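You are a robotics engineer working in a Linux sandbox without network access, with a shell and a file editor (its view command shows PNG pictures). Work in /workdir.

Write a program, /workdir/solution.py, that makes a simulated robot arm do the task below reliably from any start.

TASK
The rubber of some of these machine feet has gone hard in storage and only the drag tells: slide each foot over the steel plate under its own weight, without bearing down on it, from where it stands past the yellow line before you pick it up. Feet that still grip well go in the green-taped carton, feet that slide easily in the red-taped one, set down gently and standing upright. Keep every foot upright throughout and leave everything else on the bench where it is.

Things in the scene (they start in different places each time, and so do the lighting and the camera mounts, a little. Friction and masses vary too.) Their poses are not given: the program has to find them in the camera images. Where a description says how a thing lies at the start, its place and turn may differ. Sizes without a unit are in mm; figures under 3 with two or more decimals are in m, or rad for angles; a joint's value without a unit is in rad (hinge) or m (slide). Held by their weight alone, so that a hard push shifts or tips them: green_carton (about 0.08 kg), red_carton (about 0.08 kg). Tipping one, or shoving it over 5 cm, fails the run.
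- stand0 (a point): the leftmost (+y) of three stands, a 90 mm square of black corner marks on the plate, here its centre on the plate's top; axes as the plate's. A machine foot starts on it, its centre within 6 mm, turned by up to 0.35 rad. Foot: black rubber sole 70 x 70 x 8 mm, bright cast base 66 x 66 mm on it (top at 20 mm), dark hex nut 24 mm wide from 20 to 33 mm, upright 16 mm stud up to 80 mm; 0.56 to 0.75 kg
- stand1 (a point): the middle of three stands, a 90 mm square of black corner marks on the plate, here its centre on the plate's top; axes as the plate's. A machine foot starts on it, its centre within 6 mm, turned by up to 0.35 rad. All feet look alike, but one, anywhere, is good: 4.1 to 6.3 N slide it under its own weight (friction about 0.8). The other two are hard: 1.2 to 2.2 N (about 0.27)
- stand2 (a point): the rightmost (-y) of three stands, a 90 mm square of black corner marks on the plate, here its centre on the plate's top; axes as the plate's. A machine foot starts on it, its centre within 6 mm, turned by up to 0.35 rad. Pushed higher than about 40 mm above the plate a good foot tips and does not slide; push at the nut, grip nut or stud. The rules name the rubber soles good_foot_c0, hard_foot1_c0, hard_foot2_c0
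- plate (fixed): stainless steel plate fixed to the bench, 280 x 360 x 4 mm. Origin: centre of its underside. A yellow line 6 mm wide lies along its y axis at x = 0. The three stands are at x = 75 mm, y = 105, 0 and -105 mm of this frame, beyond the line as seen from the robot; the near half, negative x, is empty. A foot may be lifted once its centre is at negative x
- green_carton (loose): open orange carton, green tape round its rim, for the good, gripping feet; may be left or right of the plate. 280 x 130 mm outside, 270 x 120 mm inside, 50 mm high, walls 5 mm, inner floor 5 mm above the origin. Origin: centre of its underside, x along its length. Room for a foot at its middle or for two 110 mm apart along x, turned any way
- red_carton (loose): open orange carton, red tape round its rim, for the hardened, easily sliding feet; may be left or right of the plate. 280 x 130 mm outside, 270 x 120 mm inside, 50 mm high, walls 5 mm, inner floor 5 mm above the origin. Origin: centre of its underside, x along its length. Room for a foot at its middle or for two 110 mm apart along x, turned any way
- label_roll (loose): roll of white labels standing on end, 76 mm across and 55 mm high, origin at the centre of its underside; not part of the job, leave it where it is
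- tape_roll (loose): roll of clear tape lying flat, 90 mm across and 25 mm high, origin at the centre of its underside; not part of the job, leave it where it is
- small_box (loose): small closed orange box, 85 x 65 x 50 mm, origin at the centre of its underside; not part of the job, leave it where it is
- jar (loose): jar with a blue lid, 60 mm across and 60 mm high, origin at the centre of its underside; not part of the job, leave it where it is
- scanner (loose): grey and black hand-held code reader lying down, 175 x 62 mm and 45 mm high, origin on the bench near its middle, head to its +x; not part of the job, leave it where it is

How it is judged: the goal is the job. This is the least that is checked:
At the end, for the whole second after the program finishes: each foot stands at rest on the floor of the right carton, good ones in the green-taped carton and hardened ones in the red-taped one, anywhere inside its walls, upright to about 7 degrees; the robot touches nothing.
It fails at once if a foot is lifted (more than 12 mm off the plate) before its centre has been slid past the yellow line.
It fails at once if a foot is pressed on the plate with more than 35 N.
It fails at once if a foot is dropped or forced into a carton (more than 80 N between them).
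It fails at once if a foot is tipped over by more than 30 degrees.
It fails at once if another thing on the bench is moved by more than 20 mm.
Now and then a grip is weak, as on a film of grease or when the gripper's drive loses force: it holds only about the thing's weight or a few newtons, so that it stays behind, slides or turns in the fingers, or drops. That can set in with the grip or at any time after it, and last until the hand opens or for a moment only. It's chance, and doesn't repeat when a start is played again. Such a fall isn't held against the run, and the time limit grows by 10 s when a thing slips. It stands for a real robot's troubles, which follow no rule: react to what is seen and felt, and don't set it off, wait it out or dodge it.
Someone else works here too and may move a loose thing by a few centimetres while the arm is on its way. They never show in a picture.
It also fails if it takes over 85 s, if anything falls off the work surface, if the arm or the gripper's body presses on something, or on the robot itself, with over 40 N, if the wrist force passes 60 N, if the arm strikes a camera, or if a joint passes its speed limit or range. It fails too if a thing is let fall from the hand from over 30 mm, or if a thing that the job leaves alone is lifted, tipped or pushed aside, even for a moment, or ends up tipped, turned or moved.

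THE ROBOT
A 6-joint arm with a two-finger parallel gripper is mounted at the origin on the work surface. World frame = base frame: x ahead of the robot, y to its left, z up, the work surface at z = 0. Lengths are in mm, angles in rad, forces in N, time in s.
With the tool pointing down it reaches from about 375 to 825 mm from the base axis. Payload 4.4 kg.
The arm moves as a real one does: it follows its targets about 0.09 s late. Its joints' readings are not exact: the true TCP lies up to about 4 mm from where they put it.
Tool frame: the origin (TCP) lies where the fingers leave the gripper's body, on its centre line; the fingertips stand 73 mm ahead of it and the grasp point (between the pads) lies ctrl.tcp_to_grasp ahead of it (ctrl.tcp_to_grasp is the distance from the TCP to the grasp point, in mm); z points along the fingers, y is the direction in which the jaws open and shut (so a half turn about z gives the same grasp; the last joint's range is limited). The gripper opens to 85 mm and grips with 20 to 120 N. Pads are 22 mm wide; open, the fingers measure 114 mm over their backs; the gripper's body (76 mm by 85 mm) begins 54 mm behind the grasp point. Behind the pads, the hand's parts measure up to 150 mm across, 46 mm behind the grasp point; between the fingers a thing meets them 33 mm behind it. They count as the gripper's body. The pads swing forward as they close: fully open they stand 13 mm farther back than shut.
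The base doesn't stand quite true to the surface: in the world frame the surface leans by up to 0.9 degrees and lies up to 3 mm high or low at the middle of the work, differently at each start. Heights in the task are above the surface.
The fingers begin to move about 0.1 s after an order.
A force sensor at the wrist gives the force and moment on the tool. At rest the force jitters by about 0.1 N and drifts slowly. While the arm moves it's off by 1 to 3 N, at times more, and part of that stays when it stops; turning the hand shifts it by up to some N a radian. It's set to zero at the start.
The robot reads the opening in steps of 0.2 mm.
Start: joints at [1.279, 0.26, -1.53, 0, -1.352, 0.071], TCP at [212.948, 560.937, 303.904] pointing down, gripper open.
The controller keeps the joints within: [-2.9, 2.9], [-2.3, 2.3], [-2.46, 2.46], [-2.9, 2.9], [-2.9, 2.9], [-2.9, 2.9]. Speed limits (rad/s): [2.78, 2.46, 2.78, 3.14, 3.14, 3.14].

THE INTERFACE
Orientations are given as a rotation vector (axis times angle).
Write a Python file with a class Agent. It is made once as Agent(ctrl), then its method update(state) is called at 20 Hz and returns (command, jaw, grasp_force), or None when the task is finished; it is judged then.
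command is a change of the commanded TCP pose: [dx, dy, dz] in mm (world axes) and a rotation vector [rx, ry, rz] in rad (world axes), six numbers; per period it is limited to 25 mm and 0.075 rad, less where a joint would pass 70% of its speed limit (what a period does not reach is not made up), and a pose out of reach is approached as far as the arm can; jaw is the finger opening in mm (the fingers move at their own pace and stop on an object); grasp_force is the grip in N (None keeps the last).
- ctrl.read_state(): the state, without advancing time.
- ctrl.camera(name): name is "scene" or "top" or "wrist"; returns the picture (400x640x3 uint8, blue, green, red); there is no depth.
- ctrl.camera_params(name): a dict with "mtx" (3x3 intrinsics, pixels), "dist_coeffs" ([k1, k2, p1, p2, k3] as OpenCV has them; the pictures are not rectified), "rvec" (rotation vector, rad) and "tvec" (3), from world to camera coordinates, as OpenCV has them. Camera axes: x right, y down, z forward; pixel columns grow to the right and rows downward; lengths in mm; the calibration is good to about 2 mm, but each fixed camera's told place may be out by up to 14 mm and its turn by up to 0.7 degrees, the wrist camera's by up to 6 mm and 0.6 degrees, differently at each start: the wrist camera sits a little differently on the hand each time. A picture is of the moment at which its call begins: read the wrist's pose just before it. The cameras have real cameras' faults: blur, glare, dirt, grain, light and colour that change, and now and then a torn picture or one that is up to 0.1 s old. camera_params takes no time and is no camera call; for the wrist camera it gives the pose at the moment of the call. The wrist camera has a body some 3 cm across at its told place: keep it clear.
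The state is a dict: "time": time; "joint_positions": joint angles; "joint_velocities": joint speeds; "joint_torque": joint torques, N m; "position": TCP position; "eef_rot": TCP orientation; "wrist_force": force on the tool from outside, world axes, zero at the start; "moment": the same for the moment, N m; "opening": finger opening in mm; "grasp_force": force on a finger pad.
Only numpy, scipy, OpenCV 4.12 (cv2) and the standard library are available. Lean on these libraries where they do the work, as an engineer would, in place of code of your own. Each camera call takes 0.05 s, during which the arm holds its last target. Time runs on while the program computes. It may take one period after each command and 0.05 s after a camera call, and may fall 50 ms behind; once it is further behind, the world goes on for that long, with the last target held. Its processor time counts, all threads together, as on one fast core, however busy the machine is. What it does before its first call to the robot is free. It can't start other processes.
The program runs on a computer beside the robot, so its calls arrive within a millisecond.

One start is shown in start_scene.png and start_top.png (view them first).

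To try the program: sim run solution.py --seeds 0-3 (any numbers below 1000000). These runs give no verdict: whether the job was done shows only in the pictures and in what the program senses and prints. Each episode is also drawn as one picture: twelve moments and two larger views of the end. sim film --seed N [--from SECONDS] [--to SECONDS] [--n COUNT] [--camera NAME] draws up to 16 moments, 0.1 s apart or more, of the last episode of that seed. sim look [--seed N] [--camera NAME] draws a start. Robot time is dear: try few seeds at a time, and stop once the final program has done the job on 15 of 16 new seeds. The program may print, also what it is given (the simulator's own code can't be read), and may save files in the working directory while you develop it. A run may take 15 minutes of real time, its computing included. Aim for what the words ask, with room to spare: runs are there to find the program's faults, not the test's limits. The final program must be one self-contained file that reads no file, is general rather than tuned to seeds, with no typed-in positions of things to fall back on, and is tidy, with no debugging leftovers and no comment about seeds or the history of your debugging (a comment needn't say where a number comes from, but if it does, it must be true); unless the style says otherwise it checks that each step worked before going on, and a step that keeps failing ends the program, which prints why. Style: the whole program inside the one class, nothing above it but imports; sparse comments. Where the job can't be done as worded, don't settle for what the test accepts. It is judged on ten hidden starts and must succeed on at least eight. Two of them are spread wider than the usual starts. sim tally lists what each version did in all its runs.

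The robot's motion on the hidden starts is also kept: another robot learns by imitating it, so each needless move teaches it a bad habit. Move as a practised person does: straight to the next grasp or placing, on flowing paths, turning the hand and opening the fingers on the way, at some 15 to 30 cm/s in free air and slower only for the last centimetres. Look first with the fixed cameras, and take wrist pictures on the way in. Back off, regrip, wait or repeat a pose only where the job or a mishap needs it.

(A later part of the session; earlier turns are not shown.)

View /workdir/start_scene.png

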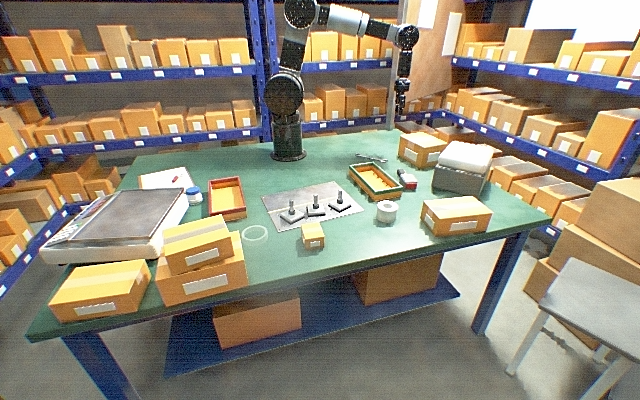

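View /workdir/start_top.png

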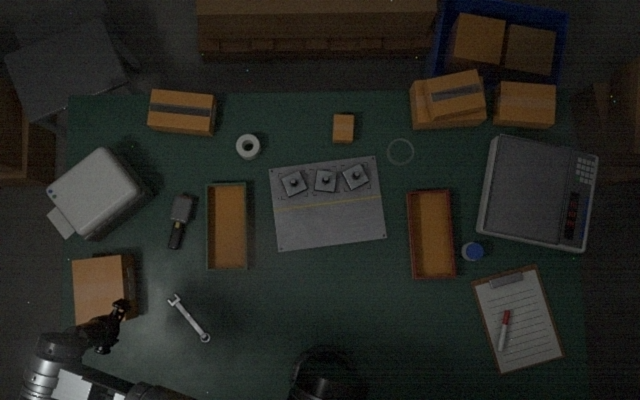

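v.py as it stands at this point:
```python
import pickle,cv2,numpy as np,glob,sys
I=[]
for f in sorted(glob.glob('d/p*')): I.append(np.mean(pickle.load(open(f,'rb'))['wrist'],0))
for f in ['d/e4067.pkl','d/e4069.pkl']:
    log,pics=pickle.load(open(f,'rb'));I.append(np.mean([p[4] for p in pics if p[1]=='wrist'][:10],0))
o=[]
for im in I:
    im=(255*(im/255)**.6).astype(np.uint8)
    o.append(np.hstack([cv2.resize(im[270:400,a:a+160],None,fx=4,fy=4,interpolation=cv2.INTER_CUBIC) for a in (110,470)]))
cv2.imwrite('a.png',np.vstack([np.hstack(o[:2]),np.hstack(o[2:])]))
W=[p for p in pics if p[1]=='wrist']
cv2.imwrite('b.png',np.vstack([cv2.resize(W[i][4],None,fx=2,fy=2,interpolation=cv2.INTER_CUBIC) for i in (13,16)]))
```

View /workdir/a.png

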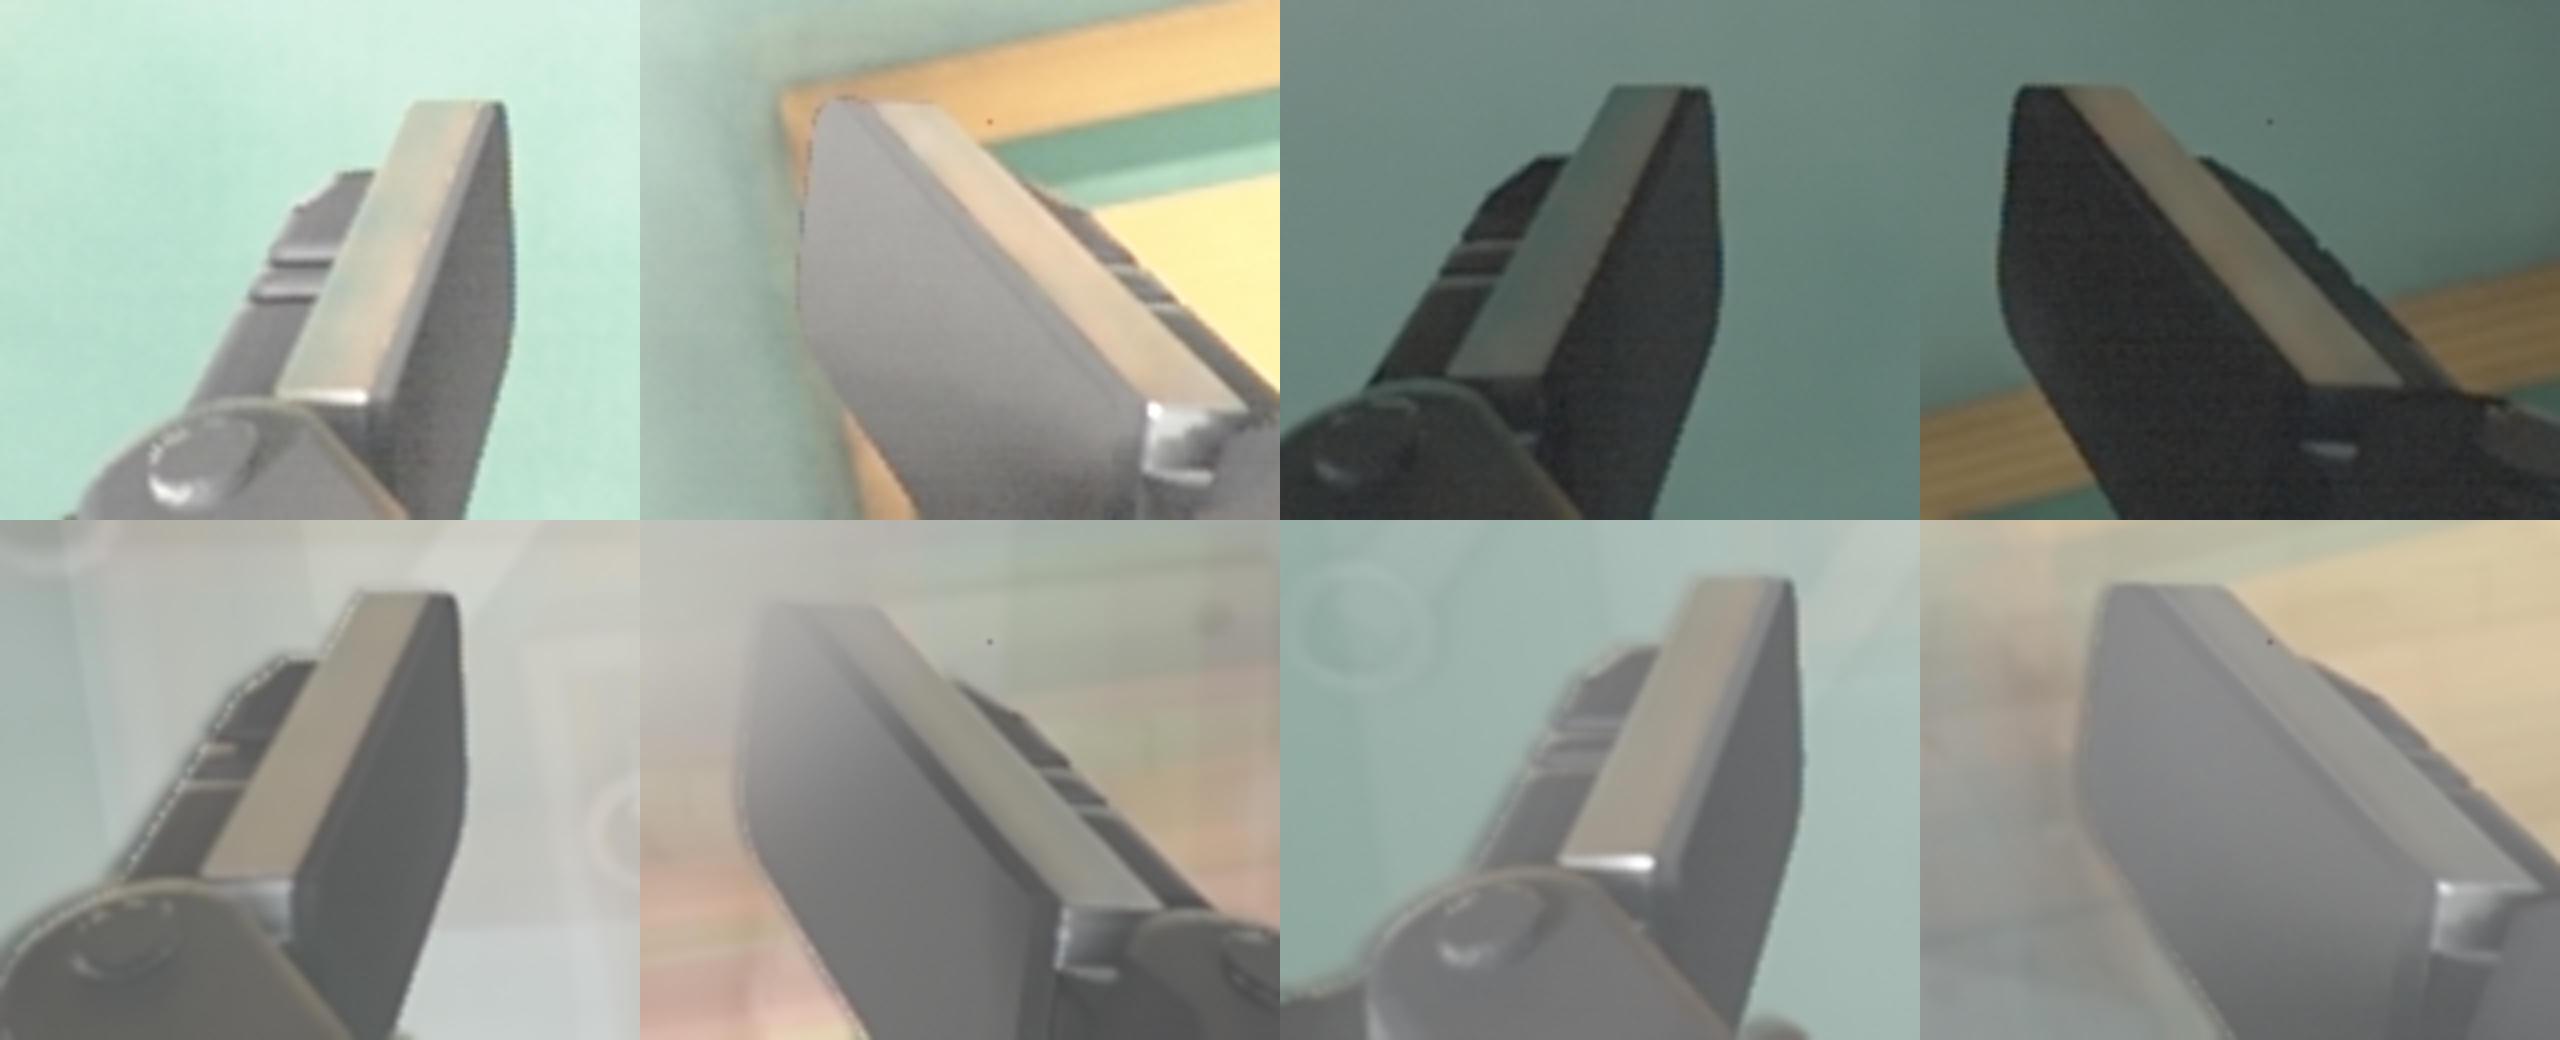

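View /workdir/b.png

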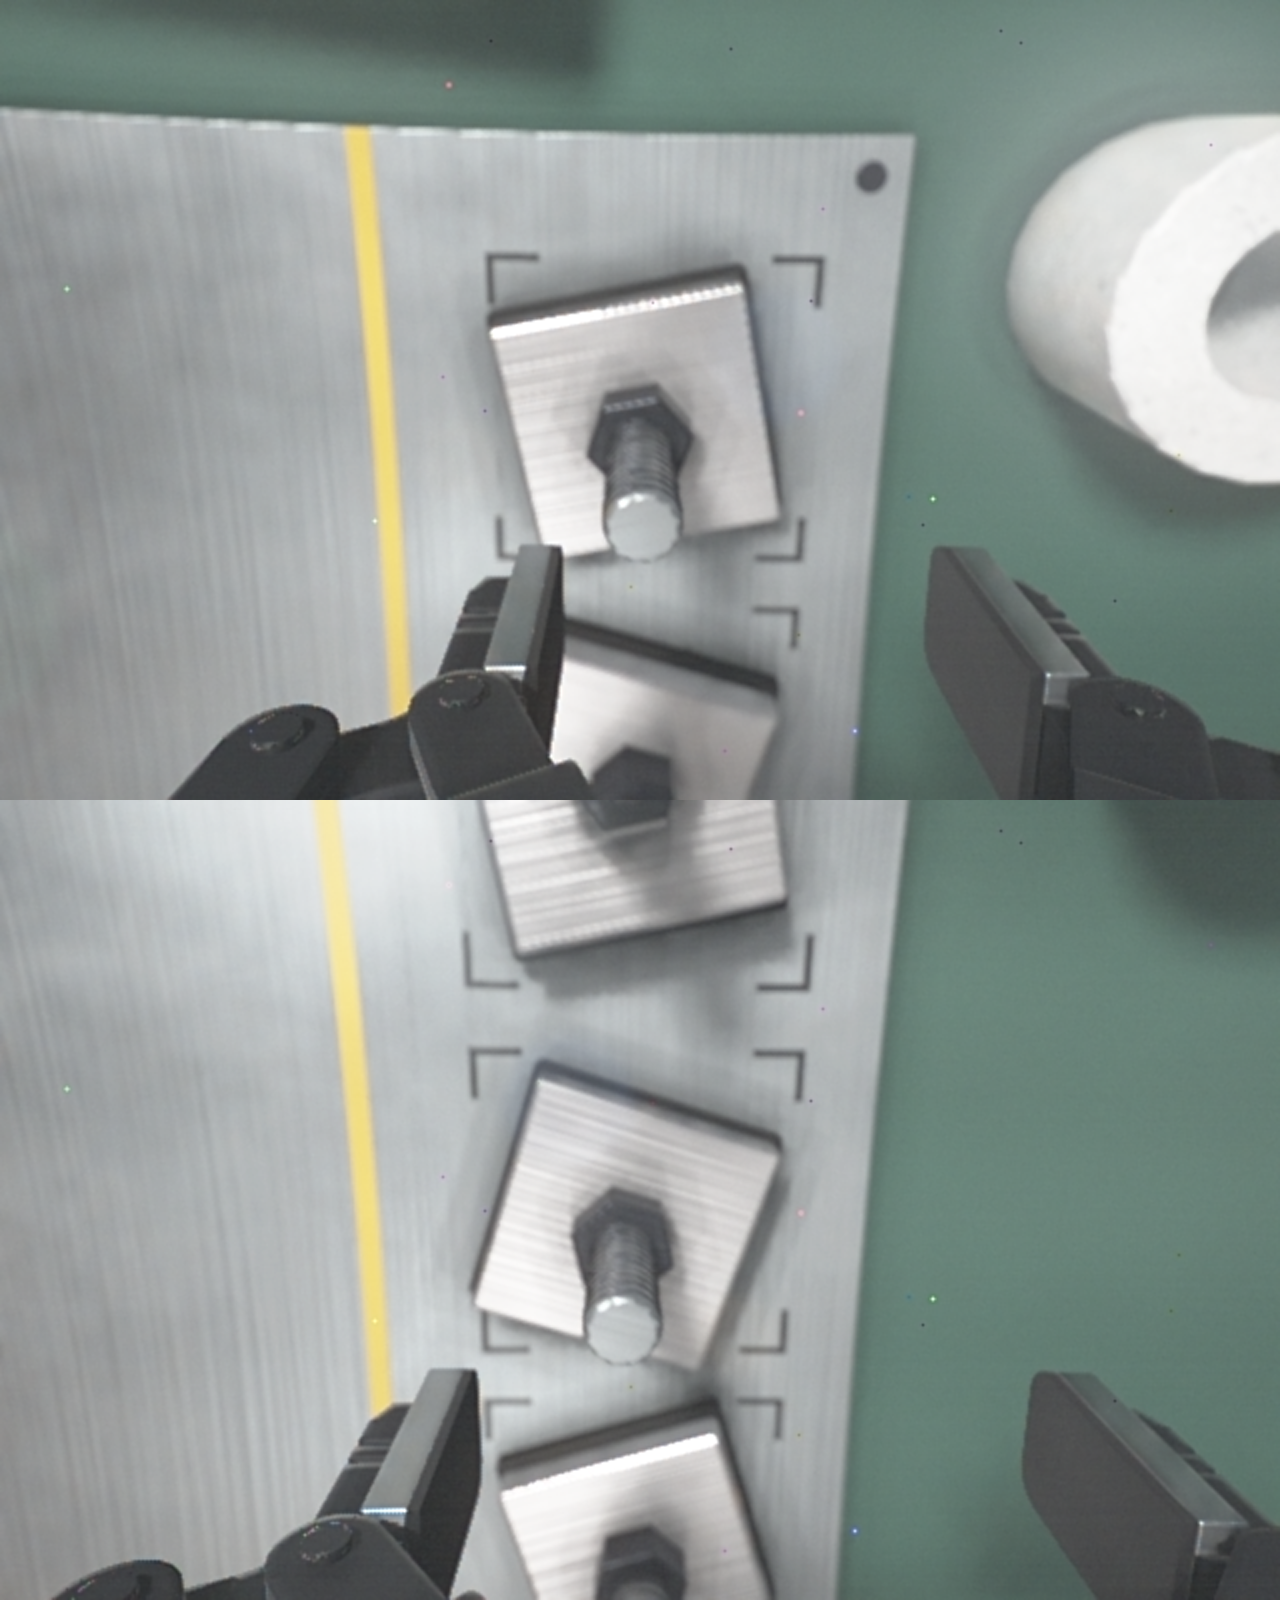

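```bash
cd /workdir; cat > fg.py <<'E'
import numpy as np,cv2,pickle,glob
from scipy.optimize import least_squares
from scipy.spatial.transform import Rotation as R
np.set_printoptions(precision=2,suppress=True,linewidth=200)
K=np.array([[450.69,0,319.88],[0,450.69,201.25],[0,0,1]]);dist=np.array([.1409,0,0,0,0])
D=pickle.load(open(glob.glob('d/p1*')[0],'rb'));p=D['wristp'];Rc=R.from_rotvec(p['rvec']).as_matrix();C=-Rc.T@p['tvec']
Rt=R.from_rotvec(D['st']['eef_rot']).as_matrix();C=Rt.T@(C-D['st']['position']);M=Rt.T@Rc.T
def ray(X,Y):
    u=(110+(X-1280)/4 if X<1920 else 470+(X-1920)/4)-.375;v=270+Y/4-.375
    n=cv2.undistortPoints(np.array([[[u,v]]]),K,dist)[0,0];return M@np.r_[n,1]
def hit(X,Y,ax,val):
    r=ray(X,Y);return C+r*(val-C[ax])/r[ax]
for n,pts in dict(L=[(1450,372),(1612,87),(1682,90),(1545,375),(1700,87)],R=[(2400,385),(2125,86),(2062,88),(2305,382),(2022,86)]).items():
    for q in pts: print(n,q,hit(*q,0,11))
for q in [(1712,100),(1718,190),(1722,280),(1715,330),(1648,518)]: print(q,hit(*q,1,-42.7),hit(*q,0,-11))
for q in [(2014,100),(2005,190),(1999,280),(2008,335),(2118,518)]: print(q,hit(*q,1,42.7),hit(*q,0,-11))
E
python3 fg.py
```

```text
L (1450, 372) [ 11.   -51.1   17.36]
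L (1612, 87) [ 11.   -51.13  48.74]
L (1682, 90) [ 11.   -46.05  48.15]
L (1545, 375) [ 11.   -45.91  16.86]
L (1700, 87) [ 11.   -44.87  48.55]
R (2400, 385) [11.   42.82 17.62]
R (2125, 86) [11.   42.64 49.62]
R (2062, 88) [11.   38.16 49.13]
R (2305, 382) [11.   38.06 17.5 ]
R (2022, 86) [11.   35.49 49.31]
(1712, 100) [ 12.96 -42.7   43.06] [-11.   -53.68  86.82]
(1718, 190) [  5.95 -42.7   43.22] [-11.   -49.67  71.03]
(1722, 280) [ -0.92 -42.7   42.89] [-11.   -46.47  57.88]
(1715, 330) [ -3.03 -42.7   40.24] [-11.   -45.6   51.51]
(1648, 518) [ -3.13 -42.7   22.72] [-11.   -45.56  32.05]
(2014, 100) [-0.11 42.7  67.65] [-11.    51.05  87.64]
(2005, 190) [-8.41 42.7  67.59] [-11.    44.49  71.87]
(1999, 280) [-16.56  42.7   67.04] [-11.    39.21  58.71]
(2008, 335) [-19.89  42.7   64.32] [-11.    37.32  51.74]
(2118, 518) [-20.01  42.7   43.9 ] [-11.    37.25  33.11]
```

```bash
cd /workdir; cat >> fg.py <<'E'
def res(x):
    global C
    C=C0+x[:3];w,zt,yo,ym=x[3:7];r=[]
    for s,outer,metal,top,tip,back in [(-1,[(1450,372),(1600,108)],[(1682,90),(1545,375)],[(1615,87),(1695,87)],[(1714,120),(1718,190),(1722,260)],[(1715,330),(1648,518)]),(1,[(2400,385),(2140,100)],[(2062,88),(2305,382)],[(2120,86),(2026,86)],[(2012,120),(2005,190),(1999,260)],[(2008,335),(2118,518)])]:
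        r+=[hit(*q,0,w)[1]-s*yo for q in outer]+[hit(*q,0,w)[1]-s*ym for q in metal]+[(hit(*q,0,w)[2]-zt)/2 for q in top]
        r+=[hit(*q,2,60)[1]-s*42.7 for q in tip]+[hit(*q,0,-w)[1]-s*42.7 for q in back]
    return np.array(r)
C0=C.copy();o=least_squares(res,[0,0,0,11,55,49,44]);print(o.x,o.fun);w=o.x[3]
print([hit(*q,2,60) for q in [(1712,100),(1722,280),(2014,100),(1999,280)]],[hit(*q,0,-w) for q in [(1715,330),(1648,518)]],hit(1450,372,0,w))
print([hit(*q,0,6.5) for q in [(1370,385),(1490,195),(1540,157),(1570,157),(2205,158),(2280,205),(2460,390)]])
E
python3 fg.py | tail -4
```

```text
(2118, 518) [-20.01  42.7   43.9 ] [-11.    37.25  33.11]
[ 1.98  3.82  1.58 11.64 53.12 47.95 42.93] [-0.09 -0.14  0.04  0.18 -0.17 -0.25  0.03  0.01  0.01 -0.03  0.01 -0.11 -0.13  0.16  0.06  0.28  0.14 -0.02 -0.01  0.06  0.03 -0.04]
[array([  6.53, -42.73,  60.  ]), array([ -9.38, -42.78,  60.  ]), array([ 6.9 , 42.67, 60.  ]), array([-8.83, 42.91, 60.  ])] [array([-11.64, -42.73,  56.79]), array([-11.64, -42.69,  36.74])] [ 11.64 -48.05  20.76]
[array([  6.5 , -55.24,  26.84]), array([  6.5 , -55.26,  47.07]), array([  6.5 , -53.38,  52.02]), array([  6.5 , -51.21,  51.94]), array([ 6.5 , 53.34, 52.83]), array([ 6.5 , 55.46, 46.9 ]), array([ 6.5 , 55.6 , 27.87])]
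```

```bash
cd /workdir; cat > vis.py <<'E'
import cv2
import numpy as np
from scipy.spatial.transform import Rotation


class V:
    @staticmethod
    def turn(yaw):
        c, s = np.cos(yaw), np.sin(yaw)
        return np.array([[c, -s, 0], [s, c, 0], [0, 0, 1]])

    def world(self, pose, point):
        return np.asarray(point, float) @ self.turn(pose[3]).T + pose[:3]

    def local(self, pose, point):
        return (np.asarray(point[:3]) - pose[:3]) @ self.turn(pose[3])

    @staticmethod
    def pixels(view, x, y, z):
        u, v = x / z, y / z
        gain = 1 + view["k1"] * (u * u + v * v)
        (fx, _, cx), (_, fy, cy) = view["mtx"][:2].tolist()
        return u * gain * fx + cx, v * gain * fy + cy

    def project(self, view, points):
        return self.pixels(view, *np.moveaxis((points - view["eye"]) @ view["rot"].T, -1, 0))

    @staticmethod
    def edge(a, b, count, signed=True):
        a, b = np.array(a, float), np.array(b, float)
        along = (b - a) / np.linalg.norm(b - a)
        return [(*(a + (b - a) * (i + 0.5) / count), *along, signed) for i in range(count)]

    @staticmethod
    def corners(hx, hy, z):
        return np.array([(hx, -hy, z), (hx, hy, z), (-hx, hy, z), (-hx, -hy, z), (hx, -hy, z)], float)

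    def plate_edges(self, eye):
        rim = self.corners(140, 180, 0)
        edges = [e for i in range(4) for e in self.edge(rim[i], rim[i + 1], 18)]
        edges += self.edge((3, 180, 0), (3, -180, 0), 14) + self.edge((-3, -180, 0), (-3, 180, 0), 14)
        for y in (105, 0, -105):
            for half, sense in ((46, -1), (44, 1)):
                mark = self.corners(half, half, 0)[::sense] + (75, y, 0)
                for i in range(4):
                    edges += self.edge(mark[i], mark[i + 1], 6)[::5]
        return edges

    def foot_edges(self, eye):
        edges = []
        sole, seam, top = self.corners(35, 35, 0), self.corners(33, 33, 8), self.corners(33, 33, 20)
        for i, out in enumerate((eye[0], eye[1], -eye[0], -eye[1])):
            if out > 15:
                edges += self.edge(sole[i + 1], sole[i], 6)
            if out > 33:
                edges += self.edge(seam[i], seam[i + 1], 6)
            else:
                edges += self.edge(top[i], top[i + 1], 8, out > 15)
        for k in range(6):
            a, b, out = (self.turn((k + f) * np.pi / 3)[:, 0] for f in (0, 1, 0.5))
            facing = out @ eye
            if facing > -0.8 * np.hypot(*eye[:2]):
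                z = (0, 0, 20 if facing > 12 else 33)
                edges += self.edge(13.9 * b + z, 13.9 * a + z, 4)
        side = 8 * np.array([-eye[1], eye[0], 0]) / np.hypot(*eye[:2])
        edges += self.edge(side + (0, 0, 80), side + (0, 0, 50), 3, False)
        edges += self.edge(-side + (0, 0, 50), -side + (0, 0, 80), 3, False)
        return edges

    def carton_edges(self, eye, colour):
        edges = []
        for i, out in enumerate((eye[0] - 137, eye[1] - 62, -eye[0] - 137, -eye[1] - 62)):
            if colour == "red":
                line = self.corners(140, 65, 0 if out > 0 else 50)
            else:
                line = self.corners(135, 60, 50 if out > 0 else 50 - self.TAPE)
            edges += self.edge(line[i], line[i + 1], 20 if i % 2 else 12)
        return edges
    TAPE=20

    def slopes(self, view, feature, blur):
        if (feature, blur) not in view:
            if feature not in view:
                b, g, r = cv2.split(cv2.medianBlur(view["image"], 3).astype(np.float32) + 8)
                view[feature] = (r - g) / (r + g) * 3 if feature == "warm" else cv2.log(cv2.min(r, b))
            smooth = cv2.GaussianBlur(view[feature], (0, 0), blur)
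            gx, gy = (cv2.Sobel(smooth, -1, d, 1 - d, scale=blur / 8) for d in (1, 0))
            size = cv2.magnitude(gx, gy) + (0.1 if blur < 1.5 else 0.04)
            view[feature, blur] = gx / size, gy / size
        return view[feature, blur]

    def match(self, view, feature, model, pose, span, blurs=(5, 2.5, 1.2, 1.2, 1.2)):
        pose, span = np.array(pose, float), np.array(span, float)
        for stage, blur in enumerate(blurs):
            edges = np.array(model(self.local(pose, view["eye"])))
            spots = self.world(pose, edges[:, :3])
            u, v = self.project(view, spots)
            seen = (abs(u - 320) < 316) & (abs(v - 200) < 196)
            if seen.sum() < 25:
                return pose, 0.0
            edges, spots = edges[seen], spots[seen]
            depth = np.median((spots - view["eye"]) @ view["rot"][2])
            step = 2.2 * blur * depth / view["mtx"][0, 0]
            radius = np.hypot(*edges[:, :2].T).mean()
            counts = np.clip(np.ceil(span * (1, 1, 0.4, radius * .8) / step), 1 if stage == 0 else 2, 12) * (span > 0)
            axes = [np.linspace(-s, s, 2 * int(n) + 1) for s, n in zip(span, counts)]
            shifts = np.stack(np.meshgrid(*axes[:3]), -1).reshape(-1, 3)
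            moves = (shifts @ view["rot"].T).astype(np.float32)
            gx, gy = self.slopes(view, feature, blur)
            best = (-1, pose)
            for yaw in axes[3]:
                trial = pose + (0, 0, 0, yaw)
                spots = self.world(trial, edges[:, :3])
                du, dv = np.subtract(self.project(view, self.world(trial, edges[:, :3] + edges[:, 3:6])), self.project(view, spots))
                nu, nv = (np.array([dv, -du]) / np.hypot(du, dv)).astype(np.float32)
                inside = ((spots - view["eye"]) @ view["rot"].T).astype(np.float32)
                u, v = self.pixels(view, *(moves[:, k, None] + inside[:, k] for k in range(3)))
                agree = cv2.remap(gx, u, v, cv2.INTER_LINEAR) * nu + cv2.remap(gy, u, v, cv2.INTER_LINEAR) * nv
                scores = np.where(edges[:, 6] > 0, agree, 0.7 * abs(agree)).mean(1)
                if scores.max() > best[0]:
                    best = (float(scores.max()), trial + (*shifts[scores.argmax()], 0))
            score, pose = best
            span = span / np.maximum(counts, 1) * (1.0 if stage < 2 else 0.8)
        return pose, score

    def finger_edges(self, eye):
        edges = []
        for s in (-1, 1):
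            line = [(11.6, 48, 22), (11.6, 48, 53.1), (11.6, 42, 53.1), None, (5.5, 42.7, 60), (-8.5, 42.7, 60), None, (-11.6, 42.7, 56), (-11.6, 42.7, 38)]
            for a, b in zip(line, line[1:]):
                if a and b:
                    edges += self.edge(*(np.array([a, b]) * (1, s, 1))[::s], 7)
        return edges

def mkview(p):
    rot=cv2.Rodrigues(p[3]['rvec'])[0]
    return dict(image=p[4],rot=rot,eye=-rot.T@p[3]['tvec'],mtx=p[3]['mtx'],k1=float(p[3]['dist_coeffs'][0]))
def draw(A,view,im,model,pose,col=(0,0,255)):
    e=np.array(model(A.local(pose,view['eye'])));u,v=A.project(view,A.world(pose,e[:,:3]))
    for a,b in zip(u,v):
        if abs(a)<2000 and abs(b)<2000: cv2.circle(im,(int(a*16),int(b*16)),20,col,-1,cv2.LINE_AA,4)
E
cat > t1.py <<'E'
from vis import *
import pickle,time,top,functools
np.set_printoptions(precision=2,suppress=True,linewidth=200);cv2.setNumThreads(1)
A=V()
for j,f in enumerate(['d/e4067.pkl','d/e4069.pkl']):
    log,pics=pickle.load(open(f,'rb'));v=mkview(pics[0])
    r=top.T().find(v['image'],(v['rot'],pics[0][3]['tvec'],v['mtx'],0))
    P,s=A.match(v,'bright',A.plate_edges,(r[3][0],r[3][1],4,r[3][2]),(15,15,0,.1),(2.5,1.2,1.2));print('top',P,s)
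    W=[p for p in pics if p[1]=='wrist'];I=[]
    for i,p in enumerate(W):
        v=mkview(p);im=p[4].copy();t=time.process_time()
        Rt=Rotation.from_rotvec(p[2]['eef_rot']).as_matrix()
        tv=dict(v,rot=v['rot']@Rt,eye=Rt.T@(v['eye']-p[2]['position']))
        F,sf=A.match(tv,'bright',A.finger_edges,(0,0,0,0),(7,7,7,0),(2.5,1.2,1.2,1.2));draw(A,tv,im,A.finger_edges,F,(255,0,0))
        t1=time.process_time();Q,s=A.match(v,'bright',A.plate_edges,P,(40,40,10,.06));t2=time.process_time();draw(A,v,im,A.plate_edges,Q)
        G,sg=A.match(v,'bright',A.foot_edges,(*A.world(Q,(75,105 if i<16 else 0,0)),Q[3]),(40,40,0,.5));t3=time.process_time();draw(A,v,im,A.foot_edges,G,(0,255,0))
        print(i,p[2]['position'],F[:3],'%.2f |'%sf,Q,'%.2f |'%s,G,'%.2f |'%sg,np.diff([t,t1,t2,t3])*1000)
        I.append(im)
    I=[I[i] for i in (0,7,8,9,10,12,13,14,16)]
    cv2.imwrite('a%d.png'%j,np.vstack([np.hstack(I[i:i+3]) for i in range(0,9,3)]))
E
python3 t1.py
```

View /workdir/a0.png

```text
top [540.   -42.     4.     0.07] 0.3408842980861664
0 [212.85 560.71 303.32] [ 5.6  -8.4  -6.47] 0.08 | [540.   -42.     4.     0.07] 0.00 | [606.92  68.32   4.     0.07] 0.00 | [8.16 1.25 1.78]
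1 [212.85 560.71 303.32] [ 5.6  -8.4  -6.12] 0.08 | [540.   -42.     4.     0.07] 0.00 | [606.92  68.32   4.     0.07] 0.00 | [8.88 1.13 1.76]
2 [216.17 556.96 303.39] [ 5.11 -8.05 -5.78] 0.09 | [540.   -42.     4.     0.07] 0.00 | [606.92  68.32   4.     0.07] 0.00 | [9.7  1.31 1.86]
3 [241.24 525.59 298.97] [ 7.42 -9.24  6.3 ] 0.09 | [540.   -42.     4.     0.07] 0.00 | [606.92  68.32   4.     0.07] 0.00 | [9.86 1.23 2.12]
4 [280.86 476.71 292.55] [  4.9   -8.05 -10.85] 0.11 | [540.   -42.     4.     0.07] 0.00 | [606.92  68.32   4.     0.07] 0.00 | [9.49 1.17 1.7 ]
5 [331.44 413.21 283.76] [ 8.4  -8.75  7.  ] 0.11 | [540.   -42.     4.     0.07] 0.00 | [606.92  68.32   4.     0.07] 0.00 | [9.16 1.13 1.63]
6 [388.36 341.51 273.64] [ 8.61 -8.75  7.88] 0.11 | [540.   -42.     4.     0.07] 0.00 | [606.92  68.32   4.     0.07] 0.00 | [10.03  1.15  1.87]
7 [445.2  266.38 264.64] [ 1.89  8.19 -5.25] 0.15 | [524.4  -30.88   5.8    0.05] 0.42 | [612.58  71.92   5.8    0.58] 0.18 | [ 9.75 20.85  7.99]
8 [498.36 195.53 251.26] [ 9.1  -6.51  5.25] 0.12 | [528.32 -33.12   2.2    0.05] 0.36 | [595.8   73.93   2.2   -0.11] 0.25 | [ 6.8  21.04  7.58]
9 [545.98 135.73 241.97] [ 2.24 -7.14  7.17] 0.04 | [535.04 -33.41   1.2    0.07] 0.30 | [603.96  71.01   1.2   -0.11] 0.33 | [ 6.78 21.06  7.67]
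10 [582.04  91.53 234.84] [ 3.01 -6.3  -6.12] 0.11 | [531.   -32.67   3.4    0.05] 0.44 | [598.56  74.56   3.4   -0.12] 0.47 | [ 7.54 20.68  7.62]
11 [604.54  70.22 231.27] [ 5.04 -8.19 -5.6 ] 0.14 | [531.93 -32.     2.6    0.05] 0.44 | [598.82  74.96   2.6   -0.12] 0.45 | [ 6.32 20.38  8.  ]
12 [607.25  68.08 230.16] [ 2.45 -5.81 -5.95] 0.13 | [532.07 -31.6    3.6    0.05] 0.45 | [598.89  75.52   3.6   -0.12] 0.44 | [ 7.06 20.3   7.56]
13 [606.1   68.25 175.13] [ 9.1  -8.19 -1.75] 0.15 | [532.   -31.77   2.4    0.05] 0.47 | [598.69  74.84   2.4   -0.12] 0.43 | [ 7.83 19.57  8.39]
14 [506.96  61.28 174.93] [7.56 5.74 5.78] 0.15 | [531.43 -33.43   4.     0.05] 0.42 | [599.37  73.49   4.    -0.11] 0.48 | [ 6.72 20.76  9.23]
15 [506.96  61.28 174.93] [-7.77 -8.26 -9.97] 0.11 | [531.43 -33.2    4.     0.05] 0.43 | [599.37  73.42   4.    -0.11] 0.48 | [ 7.82 22.43  9.49]
16 [616.75 -37.02 178.  ] [ 8.61 -8.75 12.6 ] 0.14 | [534.06 -32.     1.5    0.06] 0.40 | [606.12 -27.     1.5   -0.03] 0.39 | [ 7.4  20.02  8.29]
17 [510.57 -64.66 175.24] [-0.98  8.26 -2.27] 0.13 | [533.66 -36.86   6.     0.06] 0.32 | [605.27 -33.41   6.    -0.03] 0.43 | [ 8.75 20.18  8.82]
18 [ 485.03 -136.02  179.63] [8.82 9.38 9.1 ] 0.18 | [530.34 -43.26   7.5    0.06] 0.36 | [605.2  -38.57   7.5    0.06] 0.00 | [ 7.37 19.79  1.85]
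19 [ 450.5  -228.12  181.13] [-5.81 -5.11  9.28] 0.21 | [536.06 -32.8    7.     0.06] 0.53 | [610.91 -28.12   7.     0.06] 0.00 | [ 7.71 18.19  1.8 ]
20 [ 422.67 -312.43  184.16] [ 2.24 -5.39 -4.03] 0.12 | [540.   -42.     4.     0.07] 0.00 | [614.79 -36.38   4.     0.07] 0.00 | [8.33 1.18 1.75]
21 [ 408.89 -358.73  185.6 ] [  2.59  -5.74 -11.2 ] 0.13 | [540.   -42.     4.     0.07] 0.00 | [614.79 -36.38   4.     0.07] 0.00 | [7.81 1.14 1.7 ]
22 [ 407.71 -360.33  184.74] [ 2.1  -5.46 -9.45] 0.14 | [540.   -42.     4.     0.07] 0.00 | [614.79 -36.38   4.     0.07] 0.00 | [7.62 1.16 1.73]
top [567.75  66.     4.     0.05] 0.23073969781398773
0 [212.85 560.71 303.32] [1.4  4.41 0.52] 0.09 | [567.75  66.     4.     0.05] 0.00 | [637.41 174.62   4.     0.05] 0.00 | [6.91 1.09 1.85]
1 [212.85 560.71 303.32] [ 5.81 -0.21 -8.75] 0.11 | [567.75  66.     4.     0.05] 0.00 | [637.41 174.62   4.     0.05] 0.00 | [6.62 1.12 1.71]
2 [216.6  558.75 304.33] [ 5.6  -3.5  -8.75] 0.13 | [567.75  66.     4.     0.05] 0.00 | [637.41 174.62   4.     0.05] 0.00 | [6.34 1.14 1.7 ]
3 [243.04 533.55 299.35] [-1.89 -6.16 11.72] 0.15 | [567.75  66.     4.     0.05] 0.00 | [637.41 174.62   4.     0.05] 0.00 | [6.5  1.12 1.73]
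4 [285.07 495.49 292.84] [ 6.16 -3.15  9.1 ] 0.11 | [567.75  66.     4.     0.05] 0.00 | [637.41 174.62   4.     0.05] 0.00 | [6.44 1.14 1.71]
5 [338.78 445.83 283.9 ] [ 7.28 -2.66  4.55] 0.09 | [567.75  66.     4.     0.05] 0.00 | [637.41 174.62   4.     0.05] 0.00 | [6.52 1.2  1.85]
6 [399.46 389.97 276.36] [ 2.45 -4.41  7.  ] 0.09 | [544.95  60.    -1.     0.06] 0.34 | [612.97 169.65  -1.     0.06] 0.00 | [ 6.79 14.56  1.82]
7 [457.97 329.02 262.25] [ 8.05 -2.24  1.75] 0.17 | [545.43  62.88   3.7    0.06] 0.37 | [572.11 184.12   3.7    0.02] 0.12 | [ 6.92 15.48  7.43]
8 [516.94 274.9  251.64] [ 3.22 -4.34 12.07] 0.15 | [547.75  61.2   -0.5    0.06] 0.32 | [612.9  172.51  -0.5    0.25] 0.38 | [ 6.57 17.65  8.04]
9 [567.83 228.19 242.36] [-0.42 -5.46  9.45] 0.09 | [555.11  56.45   0.7    0.06] 0.38 | [620.46 167.99   0.7    0.26] 0.41 | [ 7.44 18.45  8.51]
10 [607.45 194.41 235.12] [ 5.53 -3.29 -3.85] 0.09 | [548.42  62.4    2.1    0.06] 0.35 | [615.36 173.77   2.1    0.29] 0.39 | [ 7.16 20.41  8.34]
11 [628.88 177.82 231.16] [ 5.39 -3.15 -4.38] 0.11 | [549.68  63.07   0.6    0.06] 0.36 | [615.09 174.03   0.6    0.26] 0.42 | [ 6.87 20.24  8.09]
12 [631.2  176.12 230.23] [ 5.6  -3.36 -4.72] 0.11 | [549.75  63.33   1.1    0.06] 0.36 | [615.22 174.34   1.1    0.26] 0.41 | [ 7.38 19.79  8.33]
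13 [630.16 176.16 175.06] [ 7.84 -1.75  6.65] 0.10 | [549.98  62.57   0.5    0.06] 0.36 | [615.54 173.36   0.5    0.27] 0.37 | [ 7.09 19.9   8.85]
14 [530.85 169.48 174.95] [ 8.26 -1.61  5.95] 0.17 | [548.84  61.49   2.1    0.06] 0.33 | [615.4  172.97   2.1    0.26] 0.35 | [ 6.66 19.45  8.8 ]
15 [530.85 169.48 174.95] [ 7.7  -4.2   5.08] 0.10 | [548.95  61.49   2.5    0.06] 0.34 | [615.16 173.25   2.5    0.25] 0.39 | [ 6.97 20.84  8.78]
16 [641.18  70.78 178.04] [ 2.66 -4.41 11.72] 0.10 | [551.46  61.37   0.5    0.06] 0.31 | [622.51  65.83   0.5   -0.24] 0.41 | [ 6.82 17.51  8.84]
17 [532.36  46.69 174.01] [ 5.46 -3.22 -3.85] 0.16 | [550.38  61.6    6.5    0.05] 0.29 | [621.23  65.05   6.5   -0.25] 0.26 | [ 6.64 17.68  9.61]
18 [501.37 -22.94 179.35] [ 5.25 -3.29  0.35] 0.11 | [550.95  65.89   6.3    0.07] 0.36 | [625.75  71.4    6.3    0.07] 0.00 | [ 6.49 17.33  1.73]
19 [ 462.93 -110.25  182.03] [ 5.39 -2.94 -9.97] 0.10 | [551.81  62.91   6.1    0.07] 0.49 | [626.64  67.97   6.1    0.07] 0.00 | [ 6.33 15.68  1.75]
20 [ 429.3  -190.35  184.81] [ 5.6  -3.15  1.75] 0.15 | [567.75  66.     4.     0.05] 0.00 | [642.66  69.75   4.     0.05] 0.00 | [6.5  1.14 1.69]
21 [ 406.7  -231.67  185.22] [ 4.62 -2.17 -9.28] 0.13 | [567.75  66.     4.     0.05] 0.00 | [642.66  69.75   4.     0.05] 0.00 | [6.45 1.15 1.6 ]
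22 [ 407.47 -234.18  185.17] [ 3.64 -1.19 -6.83] 0.14 | [567.75  66.     4.     0.05] 0.00 | [642.66  69.75   4.     0.05] 0.00 | [6.46 1.09 1.64]
```

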